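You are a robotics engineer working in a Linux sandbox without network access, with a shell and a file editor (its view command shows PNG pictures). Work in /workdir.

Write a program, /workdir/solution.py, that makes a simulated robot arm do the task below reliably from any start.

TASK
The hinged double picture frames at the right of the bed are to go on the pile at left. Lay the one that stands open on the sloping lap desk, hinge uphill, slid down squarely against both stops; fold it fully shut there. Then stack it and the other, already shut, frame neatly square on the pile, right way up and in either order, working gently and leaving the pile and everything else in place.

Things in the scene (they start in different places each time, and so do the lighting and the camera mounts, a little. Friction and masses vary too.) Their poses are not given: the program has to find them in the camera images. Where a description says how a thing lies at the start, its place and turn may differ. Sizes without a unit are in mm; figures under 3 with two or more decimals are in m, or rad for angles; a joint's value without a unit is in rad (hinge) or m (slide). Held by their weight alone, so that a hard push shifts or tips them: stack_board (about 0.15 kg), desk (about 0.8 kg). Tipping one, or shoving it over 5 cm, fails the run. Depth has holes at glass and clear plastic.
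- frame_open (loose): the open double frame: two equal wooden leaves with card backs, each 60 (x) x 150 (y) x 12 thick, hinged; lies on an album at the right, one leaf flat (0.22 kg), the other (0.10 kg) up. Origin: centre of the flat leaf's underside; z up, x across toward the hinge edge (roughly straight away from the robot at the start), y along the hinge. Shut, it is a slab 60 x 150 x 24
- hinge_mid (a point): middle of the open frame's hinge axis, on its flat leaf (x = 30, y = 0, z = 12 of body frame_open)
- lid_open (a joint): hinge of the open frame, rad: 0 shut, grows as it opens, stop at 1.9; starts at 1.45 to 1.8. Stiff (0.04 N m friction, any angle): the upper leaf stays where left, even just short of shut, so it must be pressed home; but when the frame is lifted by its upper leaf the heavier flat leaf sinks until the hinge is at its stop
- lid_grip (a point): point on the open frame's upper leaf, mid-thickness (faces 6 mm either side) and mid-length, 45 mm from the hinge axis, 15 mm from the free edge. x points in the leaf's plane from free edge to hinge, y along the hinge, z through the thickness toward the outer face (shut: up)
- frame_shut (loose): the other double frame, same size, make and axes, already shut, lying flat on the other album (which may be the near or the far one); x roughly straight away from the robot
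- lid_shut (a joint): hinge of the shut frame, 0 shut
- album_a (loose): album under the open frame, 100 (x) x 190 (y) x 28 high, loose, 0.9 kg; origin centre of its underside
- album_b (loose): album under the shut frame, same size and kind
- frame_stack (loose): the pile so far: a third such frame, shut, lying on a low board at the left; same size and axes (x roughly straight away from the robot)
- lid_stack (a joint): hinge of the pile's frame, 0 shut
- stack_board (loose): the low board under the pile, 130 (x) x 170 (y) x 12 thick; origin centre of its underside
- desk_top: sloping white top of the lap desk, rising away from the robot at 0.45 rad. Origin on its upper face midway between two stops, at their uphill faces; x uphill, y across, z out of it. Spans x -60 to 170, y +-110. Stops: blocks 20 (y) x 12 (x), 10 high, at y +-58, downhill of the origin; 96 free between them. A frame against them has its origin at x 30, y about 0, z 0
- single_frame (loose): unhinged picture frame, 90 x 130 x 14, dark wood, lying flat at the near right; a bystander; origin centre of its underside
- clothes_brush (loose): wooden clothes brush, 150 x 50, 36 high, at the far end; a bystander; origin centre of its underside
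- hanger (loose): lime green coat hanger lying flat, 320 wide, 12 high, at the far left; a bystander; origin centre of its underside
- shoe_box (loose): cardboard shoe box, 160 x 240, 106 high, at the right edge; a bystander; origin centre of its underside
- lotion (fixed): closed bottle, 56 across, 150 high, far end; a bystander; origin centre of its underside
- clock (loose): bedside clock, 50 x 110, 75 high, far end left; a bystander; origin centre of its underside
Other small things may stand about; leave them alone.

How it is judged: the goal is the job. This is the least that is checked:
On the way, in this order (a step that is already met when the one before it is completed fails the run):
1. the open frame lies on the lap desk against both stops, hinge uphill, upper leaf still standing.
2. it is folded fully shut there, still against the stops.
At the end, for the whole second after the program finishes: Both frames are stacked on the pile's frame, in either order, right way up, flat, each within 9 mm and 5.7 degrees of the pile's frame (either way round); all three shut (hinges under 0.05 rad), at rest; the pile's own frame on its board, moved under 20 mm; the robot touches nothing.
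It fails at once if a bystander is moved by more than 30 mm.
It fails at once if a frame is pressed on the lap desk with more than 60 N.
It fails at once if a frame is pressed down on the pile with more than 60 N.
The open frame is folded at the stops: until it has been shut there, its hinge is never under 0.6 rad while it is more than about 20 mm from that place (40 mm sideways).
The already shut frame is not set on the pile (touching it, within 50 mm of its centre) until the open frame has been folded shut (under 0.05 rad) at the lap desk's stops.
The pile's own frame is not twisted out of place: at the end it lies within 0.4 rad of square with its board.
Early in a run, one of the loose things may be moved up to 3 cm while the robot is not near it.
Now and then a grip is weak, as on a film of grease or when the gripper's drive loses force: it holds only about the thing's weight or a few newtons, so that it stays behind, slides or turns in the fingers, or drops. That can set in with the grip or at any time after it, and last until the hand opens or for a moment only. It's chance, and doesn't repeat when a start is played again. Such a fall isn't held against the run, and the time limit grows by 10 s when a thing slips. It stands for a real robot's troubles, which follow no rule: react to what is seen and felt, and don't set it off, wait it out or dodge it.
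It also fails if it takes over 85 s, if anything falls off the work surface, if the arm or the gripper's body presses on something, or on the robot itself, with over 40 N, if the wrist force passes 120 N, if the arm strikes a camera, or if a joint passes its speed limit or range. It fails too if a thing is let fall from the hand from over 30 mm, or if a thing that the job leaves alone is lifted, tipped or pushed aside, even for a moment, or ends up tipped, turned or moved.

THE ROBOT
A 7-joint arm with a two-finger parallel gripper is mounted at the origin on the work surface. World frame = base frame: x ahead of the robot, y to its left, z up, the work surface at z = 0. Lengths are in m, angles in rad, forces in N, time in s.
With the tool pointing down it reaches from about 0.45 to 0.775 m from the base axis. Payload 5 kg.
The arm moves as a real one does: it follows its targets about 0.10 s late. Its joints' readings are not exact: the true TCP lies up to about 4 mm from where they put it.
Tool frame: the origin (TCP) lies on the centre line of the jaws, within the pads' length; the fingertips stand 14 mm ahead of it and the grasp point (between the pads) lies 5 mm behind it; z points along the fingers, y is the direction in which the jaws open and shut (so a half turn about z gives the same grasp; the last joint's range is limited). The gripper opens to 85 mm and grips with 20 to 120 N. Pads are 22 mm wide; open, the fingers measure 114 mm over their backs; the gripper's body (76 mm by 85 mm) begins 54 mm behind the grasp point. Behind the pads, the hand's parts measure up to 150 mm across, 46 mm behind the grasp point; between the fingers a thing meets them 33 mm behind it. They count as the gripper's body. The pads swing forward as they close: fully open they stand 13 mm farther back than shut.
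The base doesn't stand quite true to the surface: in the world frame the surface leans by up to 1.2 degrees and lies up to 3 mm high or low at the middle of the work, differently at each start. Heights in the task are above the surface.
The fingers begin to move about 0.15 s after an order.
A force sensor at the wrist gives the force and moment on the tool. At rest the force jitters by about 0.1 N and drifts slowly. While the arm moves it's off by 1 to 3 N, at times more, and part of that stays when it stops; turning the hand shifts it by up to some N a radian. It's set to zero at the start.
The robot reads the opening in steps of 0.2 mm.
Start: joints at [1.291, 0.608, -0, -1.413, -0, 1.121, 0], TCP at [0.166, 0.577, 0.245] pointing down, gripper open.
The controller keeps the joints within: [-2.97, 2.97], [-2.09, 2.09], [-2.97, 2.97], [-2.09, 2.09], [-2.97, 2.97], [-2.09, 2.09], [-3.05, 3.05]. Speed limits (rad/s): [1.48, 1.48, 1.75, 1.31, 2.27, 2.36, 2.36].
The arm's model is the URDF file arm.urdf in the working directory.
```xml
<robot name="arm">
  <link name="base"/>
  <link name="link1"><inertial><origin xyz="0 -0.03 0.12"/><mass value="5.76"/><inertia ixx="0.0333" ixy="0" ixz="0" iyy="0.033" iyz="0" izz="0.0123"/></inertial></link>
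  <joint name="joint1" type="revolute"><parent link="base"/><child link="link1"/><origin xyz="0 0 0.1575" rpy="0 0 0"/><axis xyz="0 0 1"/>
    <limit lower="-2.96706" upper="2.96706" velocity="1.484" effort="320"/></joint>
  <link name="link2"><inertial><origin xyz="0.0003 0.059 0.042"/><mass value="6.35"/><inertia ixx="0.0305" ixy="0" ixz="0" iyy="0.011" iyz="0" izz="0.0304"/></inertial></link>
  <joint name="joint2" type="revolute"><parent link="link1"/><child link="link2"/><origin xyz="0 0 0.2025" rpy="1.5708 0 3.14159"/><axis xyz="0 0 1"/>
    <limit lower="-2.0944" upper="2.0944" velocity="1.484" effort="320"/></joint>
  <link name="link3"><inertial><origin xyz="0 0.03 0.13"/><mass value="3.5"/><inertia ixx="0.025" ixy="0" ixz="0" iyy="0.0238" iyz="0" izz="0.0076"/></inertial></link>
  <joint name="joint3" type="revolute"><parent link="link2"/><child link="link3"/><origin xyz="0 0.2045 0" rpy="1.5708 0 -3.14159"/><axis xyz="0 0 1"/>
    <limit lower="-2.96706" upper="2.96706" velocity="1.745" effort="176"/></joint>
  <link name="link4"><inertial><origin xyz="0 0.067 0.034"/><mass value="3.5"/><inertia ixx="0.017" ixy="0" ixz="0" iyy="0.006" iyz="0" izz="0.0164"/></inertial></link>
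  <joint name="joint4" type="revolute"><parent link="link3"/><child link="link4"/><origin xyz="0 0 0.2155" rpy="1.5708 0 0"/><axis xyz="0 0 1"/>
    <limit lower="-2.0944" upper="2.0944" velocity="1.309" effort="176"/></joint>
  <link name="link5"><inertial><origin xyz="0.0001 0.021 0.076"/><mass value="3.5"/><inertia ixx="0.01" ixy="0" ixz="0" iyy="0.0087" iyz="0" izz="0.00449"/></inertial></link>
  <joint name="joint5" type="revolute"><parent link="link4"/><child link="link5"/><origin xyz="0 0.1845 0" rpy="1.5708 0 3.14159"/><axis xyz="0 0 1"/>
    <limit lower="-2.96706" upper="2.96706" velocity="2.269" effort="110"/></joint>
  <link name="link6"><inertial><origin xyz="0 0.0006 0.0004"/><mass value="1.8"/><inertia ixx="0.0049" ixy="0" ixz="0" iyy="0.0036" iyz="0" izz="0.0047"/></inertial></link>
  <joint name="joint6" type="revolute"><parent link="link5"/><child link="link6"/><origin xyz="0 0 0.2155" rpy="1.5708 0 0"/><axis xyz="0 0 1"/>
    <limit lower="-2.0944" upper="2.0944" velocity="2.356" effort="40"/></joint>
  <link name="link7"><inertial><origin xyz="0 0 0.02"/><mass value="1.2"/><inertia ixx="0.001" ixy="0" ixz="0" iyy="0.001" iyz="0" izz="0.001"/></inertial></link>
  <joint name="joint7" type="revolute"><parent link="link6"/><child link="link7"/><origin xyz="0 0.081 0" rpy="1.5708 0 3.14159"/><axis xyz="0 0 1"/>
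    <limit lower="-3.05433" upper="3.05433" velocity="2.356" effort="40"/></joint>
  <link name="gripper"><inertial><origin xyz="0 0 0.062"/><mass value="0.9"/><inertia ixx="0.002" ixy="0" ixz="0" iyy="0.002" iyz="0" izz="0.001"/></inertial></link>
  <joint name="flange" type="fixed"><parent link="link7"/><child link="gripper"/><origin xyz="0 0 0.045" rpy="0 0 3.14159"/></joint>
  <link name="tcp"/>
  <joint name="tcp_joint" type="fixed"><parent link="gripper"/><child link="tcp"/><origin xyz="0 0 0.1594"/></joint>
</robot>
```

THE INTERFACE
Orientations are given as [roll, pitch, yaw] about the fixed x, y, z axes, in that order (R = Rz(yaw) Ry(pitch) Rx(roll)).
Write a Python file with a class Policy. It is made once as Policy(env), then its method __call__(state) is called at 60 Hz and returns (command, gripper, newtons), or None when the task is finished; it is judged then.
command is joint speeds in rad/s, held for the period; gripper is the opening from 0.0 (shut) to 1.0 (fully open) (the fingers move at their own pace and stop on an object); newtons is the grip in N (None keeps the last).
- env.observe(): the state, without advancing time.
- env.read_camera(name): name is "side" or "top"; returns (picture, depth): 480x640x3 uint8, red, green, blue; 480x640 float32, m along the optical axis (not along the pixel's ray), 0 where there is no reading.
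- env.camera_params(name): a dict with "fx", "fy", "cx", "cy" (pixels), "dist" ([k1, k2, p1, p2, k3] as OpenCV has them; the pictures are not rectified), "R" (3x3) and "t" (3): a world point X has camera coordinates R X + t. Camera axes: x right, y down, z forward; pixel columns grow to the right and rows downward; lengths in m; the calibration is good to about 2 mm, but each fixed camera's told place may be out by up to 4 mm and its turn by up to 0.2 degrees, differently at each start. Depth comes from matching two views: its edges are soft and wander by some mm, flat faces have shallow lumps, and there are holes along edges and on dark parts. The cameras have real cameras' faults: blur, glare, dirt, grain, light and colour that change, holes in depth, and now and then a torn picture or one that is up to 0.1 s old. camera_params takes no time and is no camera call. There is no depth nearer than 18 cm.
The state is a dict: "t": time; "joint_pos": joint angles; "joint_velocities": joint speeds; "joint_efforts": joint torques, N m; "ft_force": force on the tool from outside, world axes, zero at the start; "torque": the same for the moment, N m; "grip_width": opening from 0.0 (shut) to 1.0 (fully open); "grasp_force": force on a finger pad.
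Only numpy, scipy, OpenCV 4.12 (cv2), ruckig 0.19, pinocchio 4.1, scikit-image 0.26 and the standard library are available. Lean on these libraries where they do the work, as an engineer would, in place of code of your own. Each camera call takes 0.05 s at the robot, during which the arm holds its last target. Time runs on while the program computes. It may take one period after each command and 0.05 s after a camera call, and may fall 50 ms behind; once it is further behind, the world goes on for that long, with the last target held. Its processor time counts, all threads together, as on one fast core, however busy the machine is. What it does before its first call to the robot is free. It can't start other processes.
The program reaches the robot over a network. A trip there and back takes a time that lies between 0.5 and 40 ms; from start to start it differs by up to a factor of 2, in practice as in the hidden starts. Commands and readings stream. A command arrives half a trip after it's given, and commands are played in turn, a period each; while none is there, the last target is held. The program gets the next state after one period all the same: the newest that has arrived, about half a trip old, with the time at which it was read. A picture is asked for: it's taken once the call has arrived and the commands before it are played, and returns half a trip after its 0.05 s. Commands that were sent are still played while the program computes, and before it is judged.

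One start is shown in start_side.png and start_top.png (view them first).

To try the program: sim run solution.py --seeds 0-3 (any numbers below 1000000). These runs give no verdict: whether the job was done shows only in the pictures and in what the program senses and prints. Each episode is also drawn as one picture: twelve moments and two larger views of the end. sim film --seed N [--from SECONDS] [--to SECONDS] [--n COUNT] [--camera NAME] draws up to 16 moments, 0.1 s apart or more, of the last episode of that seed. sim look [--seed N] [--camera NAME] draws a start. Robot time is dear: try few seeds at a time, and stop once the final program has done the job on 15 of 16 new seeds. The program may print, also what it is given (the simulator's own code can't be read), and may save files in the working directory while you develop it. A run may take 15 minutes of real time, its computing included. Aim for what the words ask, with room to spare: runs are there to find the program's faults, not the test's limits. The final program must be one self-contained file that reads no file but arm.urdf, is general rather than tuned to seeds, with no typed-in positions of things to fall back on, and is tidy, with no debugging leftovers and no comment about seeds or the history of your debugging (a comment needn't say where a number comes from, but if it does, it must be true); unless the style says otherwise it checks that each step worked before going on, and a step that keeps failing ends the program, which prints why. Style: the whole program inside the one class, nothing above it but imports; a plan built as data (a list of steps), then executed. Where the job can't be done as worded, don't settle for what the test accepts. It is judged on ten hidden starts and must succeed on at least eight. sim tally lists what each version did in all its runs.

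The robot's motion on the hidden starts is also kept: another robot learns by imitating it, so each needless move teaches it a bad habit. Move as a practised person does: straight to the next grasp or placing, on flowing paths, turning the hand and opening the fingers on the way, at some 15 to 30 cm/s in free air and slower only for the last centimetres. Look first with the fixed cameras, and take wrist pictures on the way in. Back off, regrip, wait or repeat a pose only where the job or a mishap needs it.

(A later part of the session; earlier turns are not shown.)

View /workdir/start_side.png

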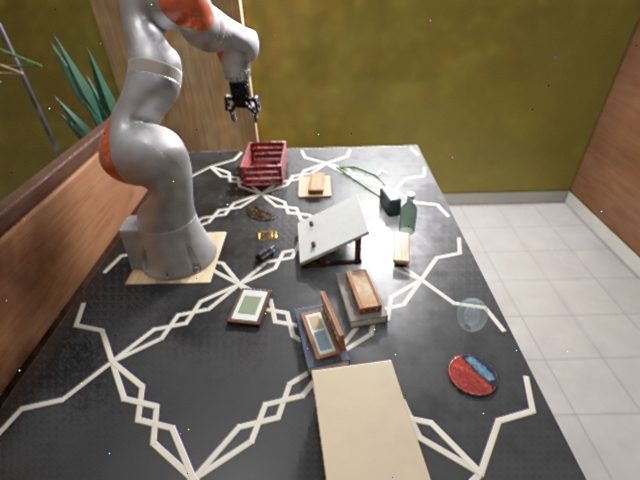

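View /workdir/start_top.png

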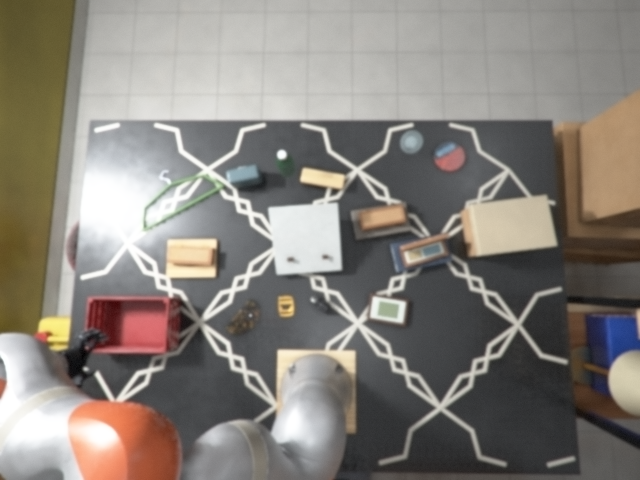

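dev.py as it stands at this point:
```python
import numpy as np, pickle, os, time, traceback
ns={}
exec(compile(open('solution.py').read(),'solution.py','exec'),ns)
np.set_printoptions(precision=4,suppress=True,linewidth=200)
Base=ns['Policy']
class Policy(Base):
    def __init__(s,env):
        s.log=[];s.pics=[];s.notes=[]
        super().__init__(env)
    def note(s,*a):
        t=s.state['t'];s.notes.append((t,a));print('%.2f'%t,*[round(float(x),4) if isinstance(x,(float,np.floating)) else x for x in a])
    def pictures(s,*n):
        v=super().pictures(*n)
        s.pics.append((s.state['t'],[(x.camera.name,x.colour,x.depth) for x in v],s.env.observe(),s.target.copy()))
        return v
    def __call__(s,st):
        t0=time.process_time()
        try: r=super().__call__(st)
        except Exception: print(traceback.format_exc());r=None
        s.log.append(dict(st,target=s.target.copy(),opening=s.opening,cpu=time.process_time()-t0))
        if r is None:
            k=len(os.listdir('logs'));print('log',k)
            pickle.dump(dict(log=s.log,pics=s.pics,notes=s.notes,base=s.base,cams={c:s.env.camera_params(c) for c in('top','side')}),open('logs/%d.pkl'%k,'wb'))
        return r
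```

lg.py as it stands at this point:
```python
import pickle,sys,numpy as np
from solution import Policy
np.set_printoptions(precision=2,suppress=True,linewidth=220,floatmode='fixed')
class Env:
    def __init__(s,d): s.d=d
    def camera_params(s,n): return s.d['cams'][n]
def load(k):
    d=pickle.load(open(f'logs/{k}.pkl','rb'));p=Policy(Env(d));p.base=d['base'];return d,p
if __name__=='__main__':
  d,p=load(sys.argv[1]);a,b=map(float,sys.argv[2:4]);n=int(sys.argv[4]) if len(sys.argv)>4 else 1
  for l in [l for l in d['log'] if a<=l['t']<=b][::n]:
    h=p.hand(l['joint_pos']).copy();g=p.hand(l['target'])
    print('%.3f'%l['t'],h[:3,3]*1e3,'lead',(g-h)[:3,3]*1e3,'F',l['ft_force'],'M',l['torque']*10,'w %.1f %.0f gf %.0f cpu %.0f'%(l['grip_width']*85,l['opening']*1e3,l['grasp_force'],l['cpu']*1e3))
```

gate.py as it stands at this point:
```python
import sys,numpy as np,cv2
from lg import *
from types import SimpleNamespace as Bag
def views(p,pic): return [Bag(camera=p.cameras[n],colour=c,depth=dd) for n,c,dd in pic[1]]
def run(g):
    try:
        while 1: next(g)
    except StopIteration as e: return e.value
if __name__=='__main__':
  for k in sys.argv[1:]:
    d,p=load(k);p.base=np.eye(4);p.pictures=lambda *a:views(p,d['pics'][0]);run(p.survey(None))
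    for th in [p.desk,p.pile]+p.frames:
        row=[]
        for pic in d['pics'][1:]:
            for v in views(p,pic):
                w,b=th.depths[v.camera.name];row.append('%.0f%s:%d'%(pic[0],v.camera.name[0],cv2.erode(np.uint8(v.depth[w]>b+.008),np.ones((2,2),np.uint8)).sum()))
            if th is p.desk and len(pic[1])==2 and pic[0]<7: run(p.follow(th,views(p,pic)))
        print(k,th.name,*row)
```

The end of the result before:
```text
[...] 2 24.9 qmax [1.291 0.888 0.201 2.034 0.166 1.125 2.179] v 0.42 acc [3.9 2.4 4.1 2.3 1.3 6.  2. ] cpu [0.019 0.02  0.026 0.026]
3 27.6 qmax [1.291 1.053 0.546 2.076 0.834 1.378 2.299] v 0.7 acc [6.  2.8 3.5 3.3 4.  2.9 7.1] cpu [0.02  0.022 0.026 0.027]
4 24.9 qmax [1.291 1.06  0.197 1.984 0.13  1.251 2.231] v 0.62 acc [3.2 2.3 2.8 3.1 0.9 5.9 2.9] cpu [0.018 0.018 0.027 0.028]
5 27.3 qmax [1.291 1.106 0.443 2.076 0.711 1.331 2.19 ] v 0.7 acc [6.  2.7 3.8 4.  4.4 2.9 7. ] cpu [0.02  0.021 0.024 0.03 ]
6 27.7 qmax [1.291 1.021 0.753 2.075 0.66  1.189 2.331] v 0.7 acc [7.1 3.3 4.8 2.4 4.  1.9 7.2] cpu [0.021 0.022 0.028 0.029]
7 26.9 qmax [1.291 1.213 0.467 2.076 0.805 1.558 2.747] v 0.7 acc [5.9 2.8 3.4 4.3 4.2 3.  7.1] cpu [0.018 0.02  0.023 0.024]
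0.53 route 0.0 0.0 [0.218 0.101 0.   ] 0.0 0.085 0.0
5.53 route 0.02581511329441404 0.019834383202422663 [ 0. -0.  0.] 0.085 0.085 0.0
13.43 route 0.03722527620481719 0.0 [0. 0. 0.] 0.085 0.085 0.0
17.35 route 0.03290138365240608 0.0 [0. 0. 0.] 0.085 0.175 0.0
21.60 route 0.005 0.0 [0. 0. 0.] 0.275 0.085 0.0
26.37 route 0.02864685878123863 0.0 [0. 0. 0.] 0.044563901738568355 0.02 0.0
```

```bash
cd /workdir; cat > r.sh <<'E'
sim run ${2:-dev.py} --seeds $1 > last.txt; grep -v -e route -e contact -e drawn -e printed -e 'frame: ' -e 'survey' -e 'inspect the pile$' -e 'lean 0.0$' last.txt | cut -c1-150 | sed "s/{'top.*//" ; grep -e ' s, .*:' last.txt | grep -v ran
E
bash r.sh 8-13
```

```text
seed 8: ran (29.08 s, 0.05 s of it while the program computed)
  peaks (forces smoothed over 0.04 s; joint_speed as a share of its limit): {'wrist_N': 9.24, 'joint_speed': 0.5}
    0.33 desk [ 0.5255  0.1549  0.0541  0.     -0.45   -0.0977  0.    ] 0.9583 
    0.46 pile [0.5086 0.4183 0.012  0.     0.     0.1101 0.    ] 0.834 
    0.59 open frame [ 0.4798 -0.2312  0.028   0.      0.     -0.161   1.671 ] 0.7327 
    0.72 shut frame [ 0.6561 -0.2113  0.028   0.      0.      0.1667  0.    ] 0.8725 
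    4.33 look open frame 0.7961 [ 0.1377 -0.1726  0.      0.      0.      2.4619 -4.3693]
    5.37 look desk 0.9397 [15.4837  2.8353  0.      0.      0.     -5.2806  0.    ]
    5.53 width 0.0116 26.3107
    8.72 touched 0.0057
    9.76 slid 0.0105
    12.21 pressed -0.0012 0.2592 [ 0.0001 -0.0001  0.0026]
    13.79 width 0.0593 26.3577
    17.24 touched [-0.0001 -0.0001 -0.0004]
    21.58 stacked 0.7646 [-0.0048 -0.0004  0.024 ] 0.0026
    21.67 width 0.0591 27.2303
    25.90 touched [-0.0001 -0.0001  0.0009]
    27.76 stacked 0.8514 [-0.0009  0.004   0.048 ] 0.0341
    log 9
seed 9: ran (28.99 s, 0.08 s of it while the program computed)
  peaks (forces smoothed over 0.04 s; joint_speed as a share of its limit): {'wrist_N': 9.89, 'joint_speed': 0.69}
    0.26 desk [ 0.5411  0.0154  0.0538  0.     -0.45    0.0869  0.    ] 0.91 
    0.39 pile [0.5358 0.271  0.012  0.     0.     0.1862 0.    ] 0.8938 
    0.53 open frame [ 0.5527 -0.3297  0.028   0.      0.     -0.0529  1.7186] 0.6781 
    0.66 shut frame [ 0.4082 -0.3801  0.028   0.      0.      0.1524  0.    ] 0.8774 
    5.68 look desk 0.8415 [18.8002  8.5901  0.      0.      0.      2.544   0.    ]
    5.87 width 0.0116 29.0844
    8.92 touched 0.0057
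    10.15 slid 0.0126
    12.70 pressed -0.002 0.2592 [-0.0017 -0.0003  0.0017]
    14.28 width 0.0593 27.0992
    17.57 touched [-0.0001 -0.0001 -0.    ]
    21.87 stacked 0.8135 [ 0.0002 -0.0013  0.024 ] -0.0025
    21.97 width 0.0591 26.5279
    25.82 touched [-0.0001 -0.0001  0.0035]
    27.60 stacked 0.7959 [-0.0004  0.0004  0.048 ] -0.0152
    log 10
seed 10: ran (29.34 s, 0.12 s of it while the program computed)
  peaks (forces smoothed over 0.04 s; joint_speed as a share of its limit): {'wrist_N': 11.07, 'joint_speed': 0.7}
    0.32 desk [ 0.4849  0.098   0.0554  0.     -0.45    0.1123  0.    ] 0.976 
    0.45 pile [0.3636 0.3669 0.012  0.     0.     0.4338 0.    ] 0.8895 
    0.58 open frame [ 0.3928 -0.2259  0.028   0.      0.      0.4206  1.7529] 0.7998 
    0.72 shut frame [ 0.6207 -0.2112  0.028   0.      0.      0.5165  0.    ] 0.8557 
    5.17 look desk 0.9675 [  7.4614 -20.3429   0.       0.       0.      -7.0486   0.    ]
    5.36 width 0.0116 24.143
    8.28 touched 0.0041
    9.47 slid 0.0123
    11.64 pressed 0.0008 0.2592 [-0.0007 -0.0001  0.0004]
    11.64 lean 0.32
    13.57 width 0.0593 26.8578
    17.18 touched [-0.     -0.     -0.0006]
    21.42 stacked 0.7703 [-0.0016 -0.0011  0.024 ] -0.0014
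    21.52 width 0.0593 27.6793
    26.07 touched [-0.0001 -0.     -0.0019]
    27.98 stacked 0.8696 [0.0017 0.0025 0.048 ] 0.0142
    log 8
seed 11: ran (42.18 s, 0.33 s of it while the program computed)
  peaks (forces smoothed over 0.04 s; joint_speed as a share of its limit): {'wrist_N': 11.91, 'joint_speed': 0.4}
    0.33 desk [ 0.5406  0.0454  0.0536  0.     -0.45   -0.0736  0.    ] 0.9071 
    0.47 pile [ 0.4781  0.3425  0.012   0.      0.     -0.0199  0.    ] 0.8227 
    0.60 open frame [ 0.3794 -0.2908  0.028   0.      0.     -0.098   1.6285] 0.7168 
    0.73 shut frame [ 0.5522 -0.2649  0.028   0.      0.     -0.0516  0.    ] 0.9383 
    5.56 look desk 0.8241 [ -5.5353  26.2291   0.       0.       0.     -27.9418   0.    ]
    5.72 width 0.0116 25.5081
    8.82 touched 0.0061
    9.86 slid 0.0105
    12.56 pressed -0.0029 0.2592 [-0.      0.0001  0.003 ]
    14.13 width 0.0591 28.1154
    17.93 touched [-0.0001 -0.     -0.0028]
    22.10 stacked 0.5658 [-0.01   -0.0058  0.024 ] 0.0305
    24.11 found 0.685 [ 0.4765  0.3414  0.0292  0.0181 -0.1147 -0.0332  0.    ]
    24.21 refined [ 0.4755  0.3447  0.0292  0.0181 -0.1147 -0.0473  0.    ]
    27.70 width 0.0607 24.15
    30.45 touched [-0.     -0.     -0.0036]
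    34.62 stacked 0.775 [ 0.0039 -0.0018  0.024 ] 0.0155
    34.70 width 0.0591 26.5358
    38.95 touched [-0.0001 -0.     -0.0005]
    40.79 stacked 0.749 [ 0.001 -0.002  0.048] 0.0163
    log 11
seed 12: ran (29.2 s, 0.05 s of it while the program computed)
  peaks (forces smoothed over 0.04 s; joint_speed as a share of its limit): {'wrist_N': 8.39, 'joint_speed': 0.7}
    0.31 desk [ 0.4527 -0.0188  0.0552  0.     -0.45    0.1355  0.    ] 0.9432 
    0.44 pile [0.5307 0.281  0.012  0.     0.     0.0805 0.    ] 0.8654 
    0.57 open frame [ 0.5496 -0.2991  0.028   0.      0.     -0.5623  1.7697] 0.7958 
    0.71 shut frame [ 0.3765 -0.2559  0.028   0.      0.     -0.1446  0.    ] 0.838 
    5.72 look desk 0.7303 [-12.9596  10.3214   0.       0.       0.       2.8123   0.    ]
    5.90 width 0.0116 29.6064
    8.95 touched 0.0043
    10.23 slid 0.0131
    12.42 pressed 0.0017 0.4592 [-0.0015 -0.0002  0.0003]
    12.42 lean -0.6
    14.64 width 0.0591 28.9478
    17.84 touched [-0.0001 -0.      0.0012]
    21.85 stacked 0.8416 [-0.0005  0.0042  0.024 ] 0.0014
    21.95 width 0.0593 25.9357
    26.07 touched [-0.0001 -0.     -0.0007]
    27.88 stacked 0.8684 [-0.0013 -0.0001  0.048 ] -0.0103
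    log 12
seed 13: ran (28.01 s, 0.1 s of it while the program computed)
  peaks (forces smoothed over 0.04 s; joint_speed as a share of its limit): {'wrist_N': 9.48, 'joint_speed': 0.66}
    0.31 desk [ 0.5263  0.0293  0.0526  0.     -0.45    0.0861  0.    ] 0.9512 
    0.44 pile [ 0.6071  0.3159  0.012   0.      0.     -0.1621  0.    ] 0.8221 
    0.57 open frame [ 0.5885 -0.1998  0.028   0.      0.      0.0517  1.5802] 0.7169 
    0.71 shut frame [ 0.4094 -0.2169  0.028   0.      0.     -0.3637  0.    ] 0.9116 
    5.37 look desk 0.7502 [ -6.6072 -26.1018   0.       0.       0.       1.4918   0.    ]
    5.55 width 0.0116 30.5717
    8.15 touched 0.0074
    9.35 slid 0.0123
    11.70 pressed -0.0006 0.2592 [-0.0022 -0.0003  0.0034]
    13.28 width 0.0593 26.5123
    16.69 touched [-0.0001 -0.0001  0.0001]
    20.66 stacked 0.7606 [-0.0028 -0.0034  0.024 ] 0.0239
    20.76 width 0.0593 25.4569
    24.77 touched [-0.0001 -0.0001 -0.0001]
    26.65 stacked 0.8336 [-0.0005 -0.004   0.048 ] 0.0091
    log 13
6 run
    22.1 s, shut frame: take by the sides: the open frame lies askew on the pile
    22.1 s, open frame: find again: the hand met something on its way
```

```bash
cd /workdir; grep -A60 'seed 11: ran' last.txt | sed -n 1,50p | cut -c1-200; python3 lg.py 11 21.7 22.6 2; cat > zoom.py <<'E'
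import sys,numpy as np,cv2
from lg import *
d,p=load(sys.argv[1]);pile=[a[1] for t,a in d['notes'] if a[0]=='pile'][-1];T=[]
for t,vs,_,_ in d['pics']:
    if len(vs)<2: continue
    r=[]
    for n,c,dep in vs:
        u,v,_=p.project(p.cameras[n],pile[None,:3]+[0,0,.02]);u,v=int(u[0]),int(v[0]);h=40 if n=='top' else 30
        r.append(cv2.resize(c[v-h:v+h,u-h:u+h,::-1],(320,320),interpolation=cv2.INTER_CUBIC))
    im=np.hstack(r).copy();cv2.putText(im,'%.1f'%t,(5,20),0,.7,(0,255,255),2);T.append(im)
while len(T)%3:T.append(T[0]*0)
cv2.imwrite('s.png',np.vstack([np.hstack(T[i:i+3]) for i in range(0,len(T),3)]))
E
python3 zoom.py 11
```

View /workdir/s.png

```text
seed 11: ran (42.18 s, 0.33 s of it while the program computed)
  peaks (forces smoothed over 0.04 s; joint_speed as a share of its limit): {'wrist_N': 11.91, 'joint_speed': 0.4}
  printed:
    0.05 survey the bed
    0.33 desk [ 0.5406  0.0454  0.0536  0.     -0.45   -0.0736  0.    ] 0.9071 {'top': array([-0.0013, -0.0003]), 'side': array([0.0011, 0.0024])}
    0.47 pile [ 0.4781  0.3425  0.012   0.      0.     -0.0199  0.    ] 0.8227 {'top': array([0.0018, 0.0016]), 'side': array([-0.0021, -0.0041])}
    0.60 open frame [ 0.3794 -0.2908  0.028   0.      0.     -0.098   1.6285] 0.7168 {'top': array([-0.0003,  0.0011]), 'side': array([ 0.0004, -0.0031])}
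    0.73 shut frame [ 0.5522 -0.2649  0.028   0.      0.     -0.0516  0.    ] 0.9383 {'top': array([-0.0005,  0.0009]), 'side': array([ 0.001 , -0.0021])}
    0.73 open frame: take by the upper leaf
    0.73 lean 0.0
    0.73 route 0.0 0.0 [0.1444 0.0689 0.    ] 0.0 0.085 0.0
    5.56 look desk 0.8241 [ -5.5353  26.2291   0.       0.       0.     -27.9418   0.    ]
    5.72 width 0.0116 25.5081
    5.72 open frame: lay against the stops
    5.72 route 0.0206 0.0203 [ 0. -0.  0.] 0.085 0.085 0.0
    8.82 contact [-0.4011 -0.1026  1.496   0.0589  0.1178  0.028 ]
    8.82 touched 0.0061
    9.79 contact [ 2.2194  0.3542  1.6408 -0.0285 -0.5659  0.1448]
    9.86 slid 0.0105
    9.86 open frame: fold shut
    12.49 contact [-2.3989  0.0125  5.0984 -0.0276  0.1584  0.006 ]
    12.56 pressed -0.0029 0.2592 [-0.      0.0001  0.003 ]
    12.56 open frame: take from the desk
    12.56 lean 0.0
    14.13 width 0.0591 28.1154
    14.13 open frame: set on the pile
    14.13 route 0.0399 0.0 [0. 0. 0.] 0.085 0.085 0.0
    17.87 contact [-0.7163 -0.2174  4.8021 -0.1287 -0.0242 -0.008 ]
    17.93 touched [-0.0001 -0.     -0.0028]
    18.18 shut frame: take by the sides
    18.18 lean 0.0
    18.18 route 0.0315 0.0 [0. 0. 0.] 0.085 0.085 0.0
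    22.10 stacked 0.5658 [-0.01   -0.0058  0.024 ] 0.0305
    22.1 s, shut frame: take by the sides: the open frame lies askew on the pile
    22.10 open frame: find again
    22.10 route 0.0287 0.0 [ 0. -0.  0.] 0.04 0.0 0.0
    22.1 s, open frame: find again: the hand met something on its way
    22.40 open frame: find again
    22.40 route 0.0286 0.0 [ 0. -0.  0.] 0.04 0.0 0.0
    24.11 found 0.685 [ 0.4765  0.3414  0.0292  0.0181 -0.1147 -0.0332  0.    ]
    24.21 refined [ 0.4755  0.3447  0.0292  0.0181 -0.1147 -0.0473  0.    ]
    24.21 open frame: take by the sides
    24.21 lean 0.0
    24.21 route 0.0 0.0 [0. 0. 0.] 0.0 0.085 0.0
    27.70 width 0.0607 24.15
    27.70 open frame: set on the pile
    27.70 route 0.0214 0.0 [0. 0. 0.] 0.0532 0.0232 0.0
    30.38 contact [-0.4705 -0.8792  4.641  -0.0132 -0.0275 -0.0219]
    30.45 touched [-0.     -0.     -0.0036]
    30.70 shut frame: take by the sides
21.708 [ 552.10 -264.85   46.20] lead [ 0.11 -0.07 -3.86] F [-0.40  0.19 -1.22] M [ 0.01  0.18 -0.05] w 84.9 85 gf 0 cpu 0
21.742 [ 552.06 -264.83   44.47] lead [ 0.15 -0.08 -2.15] F [-0.16 -0.23 -0.98] M [-0.02  0.22 -0.02] w 84.9 85 gf 0 cpu 0
21.775 [ 552.07 -264.87   43.41] lead [ 0.15 -0.05 -1.10] F [-0.56 -0.13 -1.24] M [ 0.05  0.23 -0.09] w 84.9 0 gf 0 cpu 0
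21.808 [ 552.10 -264.86   42.82] lead [ 0.12 -0.05 -0.50] F [-0.47 -0.20 -0.34] M [ 0.02  0.24 -0.09] w 84.9 0 gf 0 cpu 28
22.000 [ 552.22 -264.90   42.32] lead [ 0.00 -0.02 -0.01] F [-0.19  0.11  0.29] M [0.02 0.07 0.04] w 77.4 0 gf 0 cpu 4
22.033 [ 552.24 -264.87   42.32] lead [-0.03 -0.05  0.00] F [-0.03  0.10  0.08] M [-0.01  0.11 -0.01] w 72.8 0 gf 0 cpu 1
22.067 [ 552.24 -264.91   42.35] lead [-0.02 -0.00 -0.03] F [-0.03 -0.02  0.17] M [ 0.09  0.09 -0.04] w 68.3 0 gf 0 cpu 4
22.100 [ 552.24 -264.88   42.33] lead [-0.03 -0.04  0.01] F [-0.03  0.00  0.20] M [-0.11  0.18 -0.02] w 63.5 84 gf 0 cpu 14
22.133 [ 552.35 -264.92   42.38] lead [0.00 0.00 0.00] F [-9.30  1.72 21.07] M [ 0.27  8.71 -1.28] w 59.3 84 gf 28 cpu 0
22.167 [ 552.35 -264.96   42.51] lead [ 0.01  0.05 -0.13] F [-0.89  0.42  4.65] M [ 1.15  1.38 -0.21] w 59.1 84 gf 26 cpu 0
22.200 [ 552.36 -264.97   42.52] lead [-0.01  0.05 -0.14] F [-0.97  0.25  4.66] M [ 0.55  1.31 -0.29] w 59.1 84 gf 26 cpu 0
22.233 [ 552.38 -264.94   42.52] lead [-0.02  0.02 -0.13] F [-1.41  0.22  4.55] M [ 0.35  2.29 -0.24] w 59.1 84 gf 26 cpu 0
22.267 [ 552.39 -264.94   42.52] lead [-0.04  0.03 -0.14] F [-1.70  0.27  4.56] M [ 0.48  2.73 -0.18] w 59.1 84 gf 26 cpu 0
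22.300 [ 552.38 -264.95   42.48] lead [-0.02  0.03 -0.10] F [-0.66  0.42 -0.05] M [ 0.30  0.55 -0.02] w 61.6 84 gf 0 cpu 0
22.333 [ 552.40 -264.92   42.44] lead [-0.04  0.00 -0.05] F [-0.05  0.11  0.22] M [ 0.07  0.18 -0.06] w 66.2 84 gf 0 cpu 0
22.367 [ 552.38 -264.91   42.41] lead [-0.03 -0.01 -0.03] F [-0.09 -0.04  0.10] M [ 0.06  0.12 -0.04] w 70.8 84 gf 0 cpu 0
22.400 [ 552.37 -264.94   42.41] lead [-0.02  0.02 -0.01] F [-0.03  0.00  0.17] M [0.03 0.17 0.02] w 75.3 85 gf 0 cpu 5
22.433 [ 552.39 -264.91   42.41] lead [-0.04 -0.00  0.12] F [ 0.04 -0.00  0.16] M [ 0.04  0.12 -0.00] w 79.6 85 gf 0 cpu 0
22.467 [ 552.39 -264.91   42.41] lead [-0.03 -0.01  0.56] F [-0.00  0.03  0.25] M [0.12 0.13 0.06] w 83.0 85 gf 0 cpu 0
22.500 [ 552.38 -264.90   42.41] lead [-0.02 -0.01  1.56] F [ 0.05 -0.05  0.08] M [ 0.03  0.09 -0.02] w 83.5 85 gf 0 cpu 0
22.533 [ 552.37 -264.90   42.52] lead [-0.01 -0.02  3.24] F [-0.00 -0.05 -0.33] M [ 0.12  0.10 -0.02] w 83.5 85 gf 0 cpu 0
22.567 [ 552.34 -264.91   42.77] lead [ 0.02 -0.01  5.59] F [ 0.07 -0.03 -0.55] M [ 0.10  0.14 -0.01] w 83.5 85 gf 0 cpu 0
22.600 [ 552.33 -264.87   43.41] lead [ 0.04 -0.05  8.27] F [-0.11 -0.00 -1.02] M [ 0.00  0.07 -0.03] w 84.8 85 gf 0 cpu 0
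```

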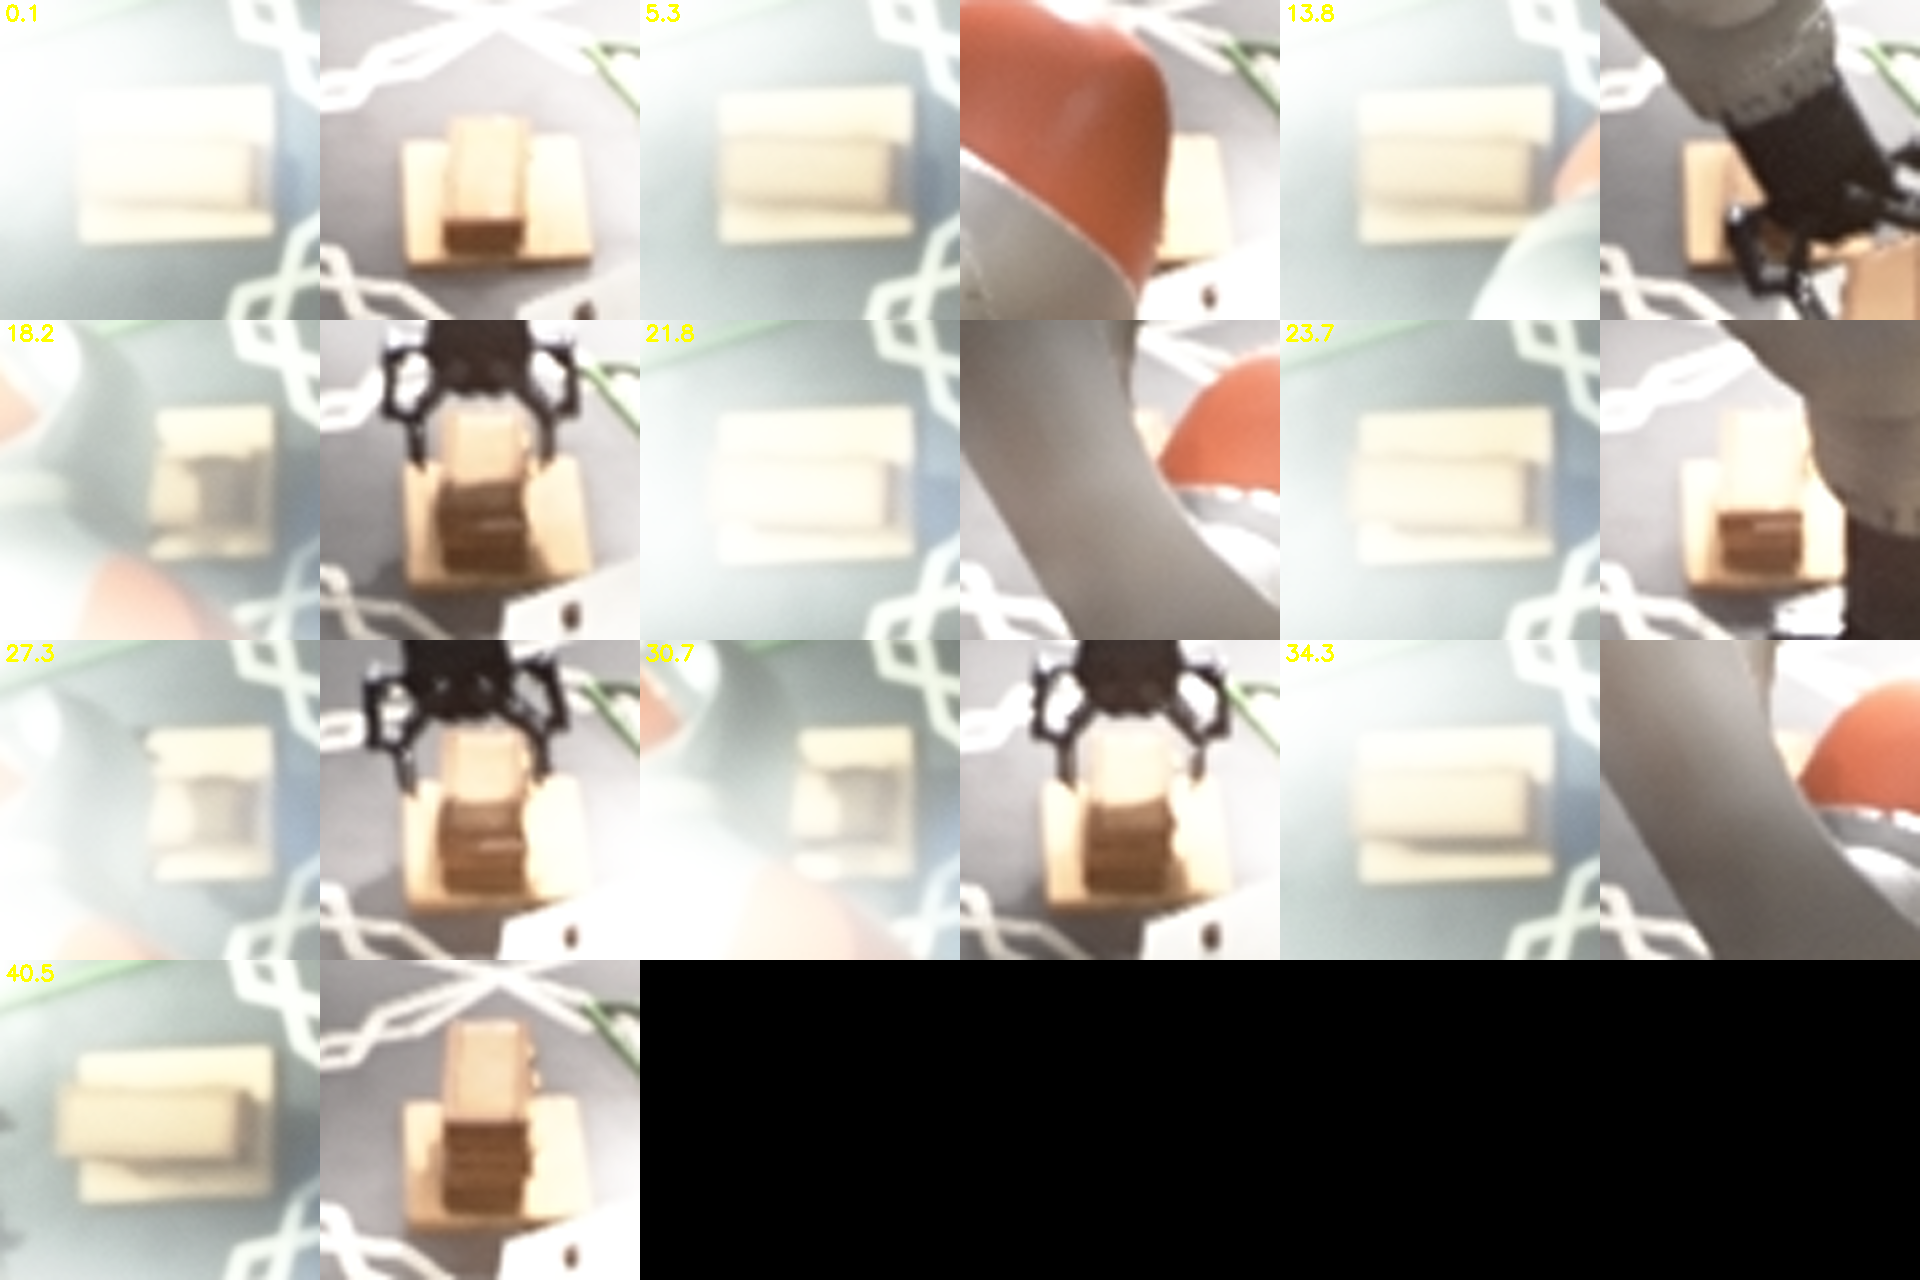

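```bash
cd /workdir; cat > est.py <<'E'
import sys,numpy as np,cv2,copy
from gate import *
np.set_printoptions(precision=1,suppress=True,linewidth=220,sign=' ')
def moment(p,v,pose,drop=.008):
    c=p.placed(pose[None],p.shapes['shut'].corners)[0];w,pts=p.window(v,c)
    loc=p.local(pose,pts);cam=p.local(pose,v.camera.centre);z=.024-drop
    dirs=(v.camera.rays[w]@v.camera.R)@p.turn(pose);X=cam+dirs*((z-cam[2])/dirs[...,2:])
    ok=(np.abs(X[...,0])<.042)&(np.abs(X[...,1])<.088)
    if (loc[...,2][ok&(v.depth[w]>0)]>.045).mean()>.02: return np.full(3,np.nan)
    m=np.clip((loc[...,2]-z)/.008+.5,0,1)*ok*((z-cam[2])/dirs[...,2])**3;m[v.depth[w]==0]=0
    mu=(X*m[...,None]).sum((0,1))/m.sum();D=X-mu
    a=-.5*np.arctan2(2*(m*D[...,0]*D[...,1]).sum(),(m*(D[...,1]**2-D[...,0]**2)).sum())
    return np.r_[mu[:2],a]
def fit(p,th,pose,V):
    t=Bag(shape='shut',shifts={v.camera.name:np.zeros(2) for v in V},depths={});run(p.refine(t,pose,p.spread('shut'),V));return np.r_[p.local(pose,t.pose[:3])[:2],(t.pose-pose)[5]]
for k in sys.argv[1:]:
    d,p=load(k);p.base=np.eye(4);p.pictures=lambda *a:views(p,d['pics'][0]);run(p.survey(None))
    ts=[t for t,a in d['notes'] if a[0]=='stacked']
    both=[x for x in d['pics'] if len(x[1])==2]
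    items=[('shut',both[0],p.frames[1].pose),('pile',both[0],p.pile.pose),('pile',both[1],p.pile.pose)]
    for i,t in enumerate(ts): items.append(('lvl',[x for x in both if x[0]<t][-1],p.pile.pose+[0,0,.024*(1+(i==len(ts)-1)),0,0,0,0]))
    for n,pic,pose in items:
        V=views(p,pic);f=lambda a:'%5.1f %5.1f %4.0f |'%tuple(a*1e3)
        print('%3s %-5s'%(k,n),'dT',f(moment(p,V[0],pose)),'cT',f(fit(p,None,pose,V[:1])),'dS',f(moment(p,V[1],pose)),'cS',f(fit(p,None,pose,V[1:])))
E
python3 est.py 4 5 6 7 8 9 10 11 12 13
```

```text
  4 shut  dT   1.6   1.3   27 | cT  -0.0  -0.4    3 | dS   2.0   4.9  -26 | cS   0.3   0.6   -4 |
  4 pile  dT   2.1  -0.2  -26 | cT  -0.0   1.0    8 | dS   6.0   9.6  -16 | cS  -0.8  -1.9   -8 |
  4 pile  dT   1.2  -0.3  -22 | cT   0.1   1.3    7 | dS   nan   nan  nan | cS   0.0   0.0    0 |
  4 lvl   dT   5.0  -0.5  -14 | cT   2.3  -1.2   -2 | dS   nan   nan  nan | cS   2.7  -1.6    6 |
  4 lvl   dT   4.0   2.9  -13 | cT   2.2   3.9   22 | dS   4.2   4.4   16 | cS   1.2  -0.6   -2 |
  5 shut  dT  -0.2   0.4    6 | cT   0.0   0.4   -2 | dS   2.3   1.1   -7 | cS   0.5  -2.0    0 |
  5 pile  dT   1.4  -4.0   56 | cT  -0.9   1.5   10 | dS   nan   nan  nan | cS   0.8  -5.1   -3 |
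  5 pile  dT   0.4  -1.8   36 | cT   0.2   1.2   10 | dS   nan   nan  nan | cS   0.0   0.0    0 |
  5 lvl   dT  -1.2  -2.4   35 | cT  -3.7  -0.2   15 | dS   nan   nan  nan | cS   0.0   0.0    0 |
  5 lvl   dT   0.5  -2.6   -7 | cT  -2.1   5.1   28 | dS   2.1   4.2    5 | cS  -0.3  -0.8    4 |
  6 shut  dT   1.5  -2.7  -27 | cT   1.7   0.6   -7 | dS  -4.7  -0.3    6 | cS  -2.5  -2.6    3 |
  6 pile  dT   1.9   0.5  -34 | cT   2.9  -0.9    1 | dS   nan   nan  nan | cS  -4.1   2.8   -0 |
  6 pile  dT   2.3   2.3  -18 | cT   2.8  -0.9    2 | dS   nan   nan  nan | cS   0.0   0.0    0 |
  6 lvl   dT   2.9   0.1  -21 | cT   2.9  -3.2  -15 | dS   nan   nan  nan | cS  -3.3  -1.0   -5 |
  6 lvl   dT   2.7  -2.3  -33 | cT   3.2  -2.6  -19 | dS   0.7   7.1  -79 | cS  -3.0  -1.8   16 |
  7 shut  dT  -1.3  -3.6  -48 | cT  -0.5  -0.1    8 | dS   0.4   3.3   18 | cS   1.1   0.8   -0 |
  7 pile  dT   0.4  -1.7  -27 | cT  -0.5   1.6   -9 | dS   nan   nan  nan | cS  -0.4  -4.1   12 |
  7 pile  dT  -0.7  -0.8  -27 | cT  -0.6   1.6  -12 | dS   nan   nan  nan | cS   1.7  -4.9   -8 |
  7 lvl   dT  -1.7   0.4  -18 | cT   0.7   2.3   30 | dS  -0.0   2.1   -2 | cS  -0.8  -2.5   -7 |
  7 lvl   dT  -0.5   4.3  -38 | cT   1.2   5.9   21 | dS  -0.4  -2.9   -1 | cS  -0.9  -2.6   10 |
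  8 shut  dT   0.6  -6.4   43 | cT  -0.5  -1.0   -5 | dS   5.5   7.4   -5 | cS   3.1   6.3   24 |
  8 pile  dT   3.7   0.8  -28 | cT  -1.1  -0.7    9 | dS   7.0   6.1  -63 | cS   2.8   6.9   -6 |
  8 pile  dT   3.8   1.1  -29 | cT  -1.4  -0.5   10 | dS   nan   nan  nan | cS   0.0   0.0    0 |
  8 lvl   dT  -0.2   0.9    6 | cT  -1.9  -2.3    6 | dS   4.3   6.9   -4 | cS   1.2   7.7  -11 |
  8 lvl   dT   1.7   1.8   23 | cT   2.1   1.1   18 | dS   6.0   2.8   79 | cS   3.4  10.6    5 |
  9 shut  dT   3.1  -2.8   43 | cT  -0.3   0.4   -7 | dS   1.0  -0.9  -13 | cS  -0.5  -2.0    3 |
  9 pile  dT   0.2   1.7   20 | cT   0.9   1.0   -5 | dS  -3.9   2.1  -42 | cS  -1.5  -4.1    6 |
  9 pile  dT   1.0  -0.9   23 | cT   0.9   0.9   -1 | dS   nan   nan  nan | cS   0.0   0.0    0 |
  9 lvl   dT   0.8   2.1  -21 | cT  -3.7   0.6    6 | dS   nan   nan  nan | cS   0.0   0.0    0 |
  9 lvl   dT   2.6   1.6   27 | cT  -0.7   6.2   27 | dS  -3.2  -0.3  -27 | cS  -0.3  -3.3   -2 |
 10 shut  dT   0.7  -0.2  -14 | cT   1.2   0.9   -1 | dS  -4.0  -5.1   33 | cS  -2.9  -6.6    1 |
 10 pile  dT   0.2   1.0  -13 | cT  -0.6   2.6    2 | dS  -3.1 -11.0   77 | cS  -0.1  -9.9   -3 |
 10 pile  dT   0.9   2.5  -38 | cT   0.1   2.8    5 | dS   nan   nan  nan | cS   0.0   0.0    0 |
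 10 lvl   dT   2.2   0.6   11 | cT   1.9   0.3   -5 | dS  -2.9  -4.4   -7 | cS  -5.8  -9.9   -5 |
 10 lvl   dT   1.8   3.5    5 | cT   3.9   2.1   -5 | dS  -1.1 -10.6  -14 | cS  -6.1 -10.7   -3 |
 11 shut  dT   1.1  -2.2  -29 | cT  -0.5   0.7   -0 | dS   2.4   0.5  -41 | cS   1.0  -1.9    6 |
 11 pile  dT   1.0   4.7  -28 | cT   1.9   3.0   21 | dS   0.8   1.7  -75 | cS  -1.7  -3.8   -5 |
 11 pile  dT   0.7  -5.0  -12 | cT   0.4   3.7   44 | dS   nan   nan  nan | cS   0.0   0.0    0 |
 11 lvl   dT   4.4 -26.6 -196 | cT  -8.0  -3.9   29 | dS   nan   nan  nan | cS   0.0   0.0    0 |
 11 lvl   dT   4.2  -4.3   35 | cT   3.5   0.7   32 | dS   nan   nan  nan | cS   0.0   0.0    0 |
 11 lvl   dT   0.0  -1.1   -4 | cT   0.5  -0.2   35 | dS   1.1   7.9   16 | cS  -1.1  -6.0   14 |
 12 shut  dT   1.7   0.3  -10 | cT   0.7   0.2    0 | dS  -2.9  -0.5   26 | cS  -1.7   0.2    6 |
 12 pile  dT   1.0  -1.5    4 | cT   1.5  -0.3   -8 | dS   nan   nan  nan | cS  -0.5   4.0   29 |
 12 pile  dT   0.1  -1.8  -19 | cT   1.5  -0.2   -7 | dS   nan   nan  nan | cS   0.0   0.0    0 |
 12 lvl   dT   0.3   3.1   -6 | cT   0.6   3.3   -0 | dS   nan   nan  nan | cS  -1.5   8.8   13 |
 12 lvl   dT  -0.3   0.0  -29 | cT  -0.4  -0.1  -12 | dS  -1.3   7.3   38 | cS  -2.4   2.8    1 |
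 13 shut  dT   0.5  -0.3  -20 | cT  -1.3   0.3    1 | dS   3.1  -0.8   -8 | cS   2.9  -2.8   -0 |
 13 pile  dT  -0.9   1.7   11 | cT  -2.4  -0.1    8 | dS   nan   nan  nan | cS   3.8   1.0   -8 |
 13 pile  dT  -0.1   1.9  -58 | cT  -2.2  -0.1   14 | dS   nan   nan  nan | cS   0.0   0.0    0 |
 13 lvl   dT  -4.1   1.6  -32 | cT  -1.1  -1.3   42 | dS  -0.4  -0.9  -45 | cS   0.1  -4.4   22 |
 13 lvl   dT  -0.5   0.9  -17 | cT  -2.0  -3.3    9 | dS   0.7   6.4    3 | cS   2.3  -4.2    7 |
```

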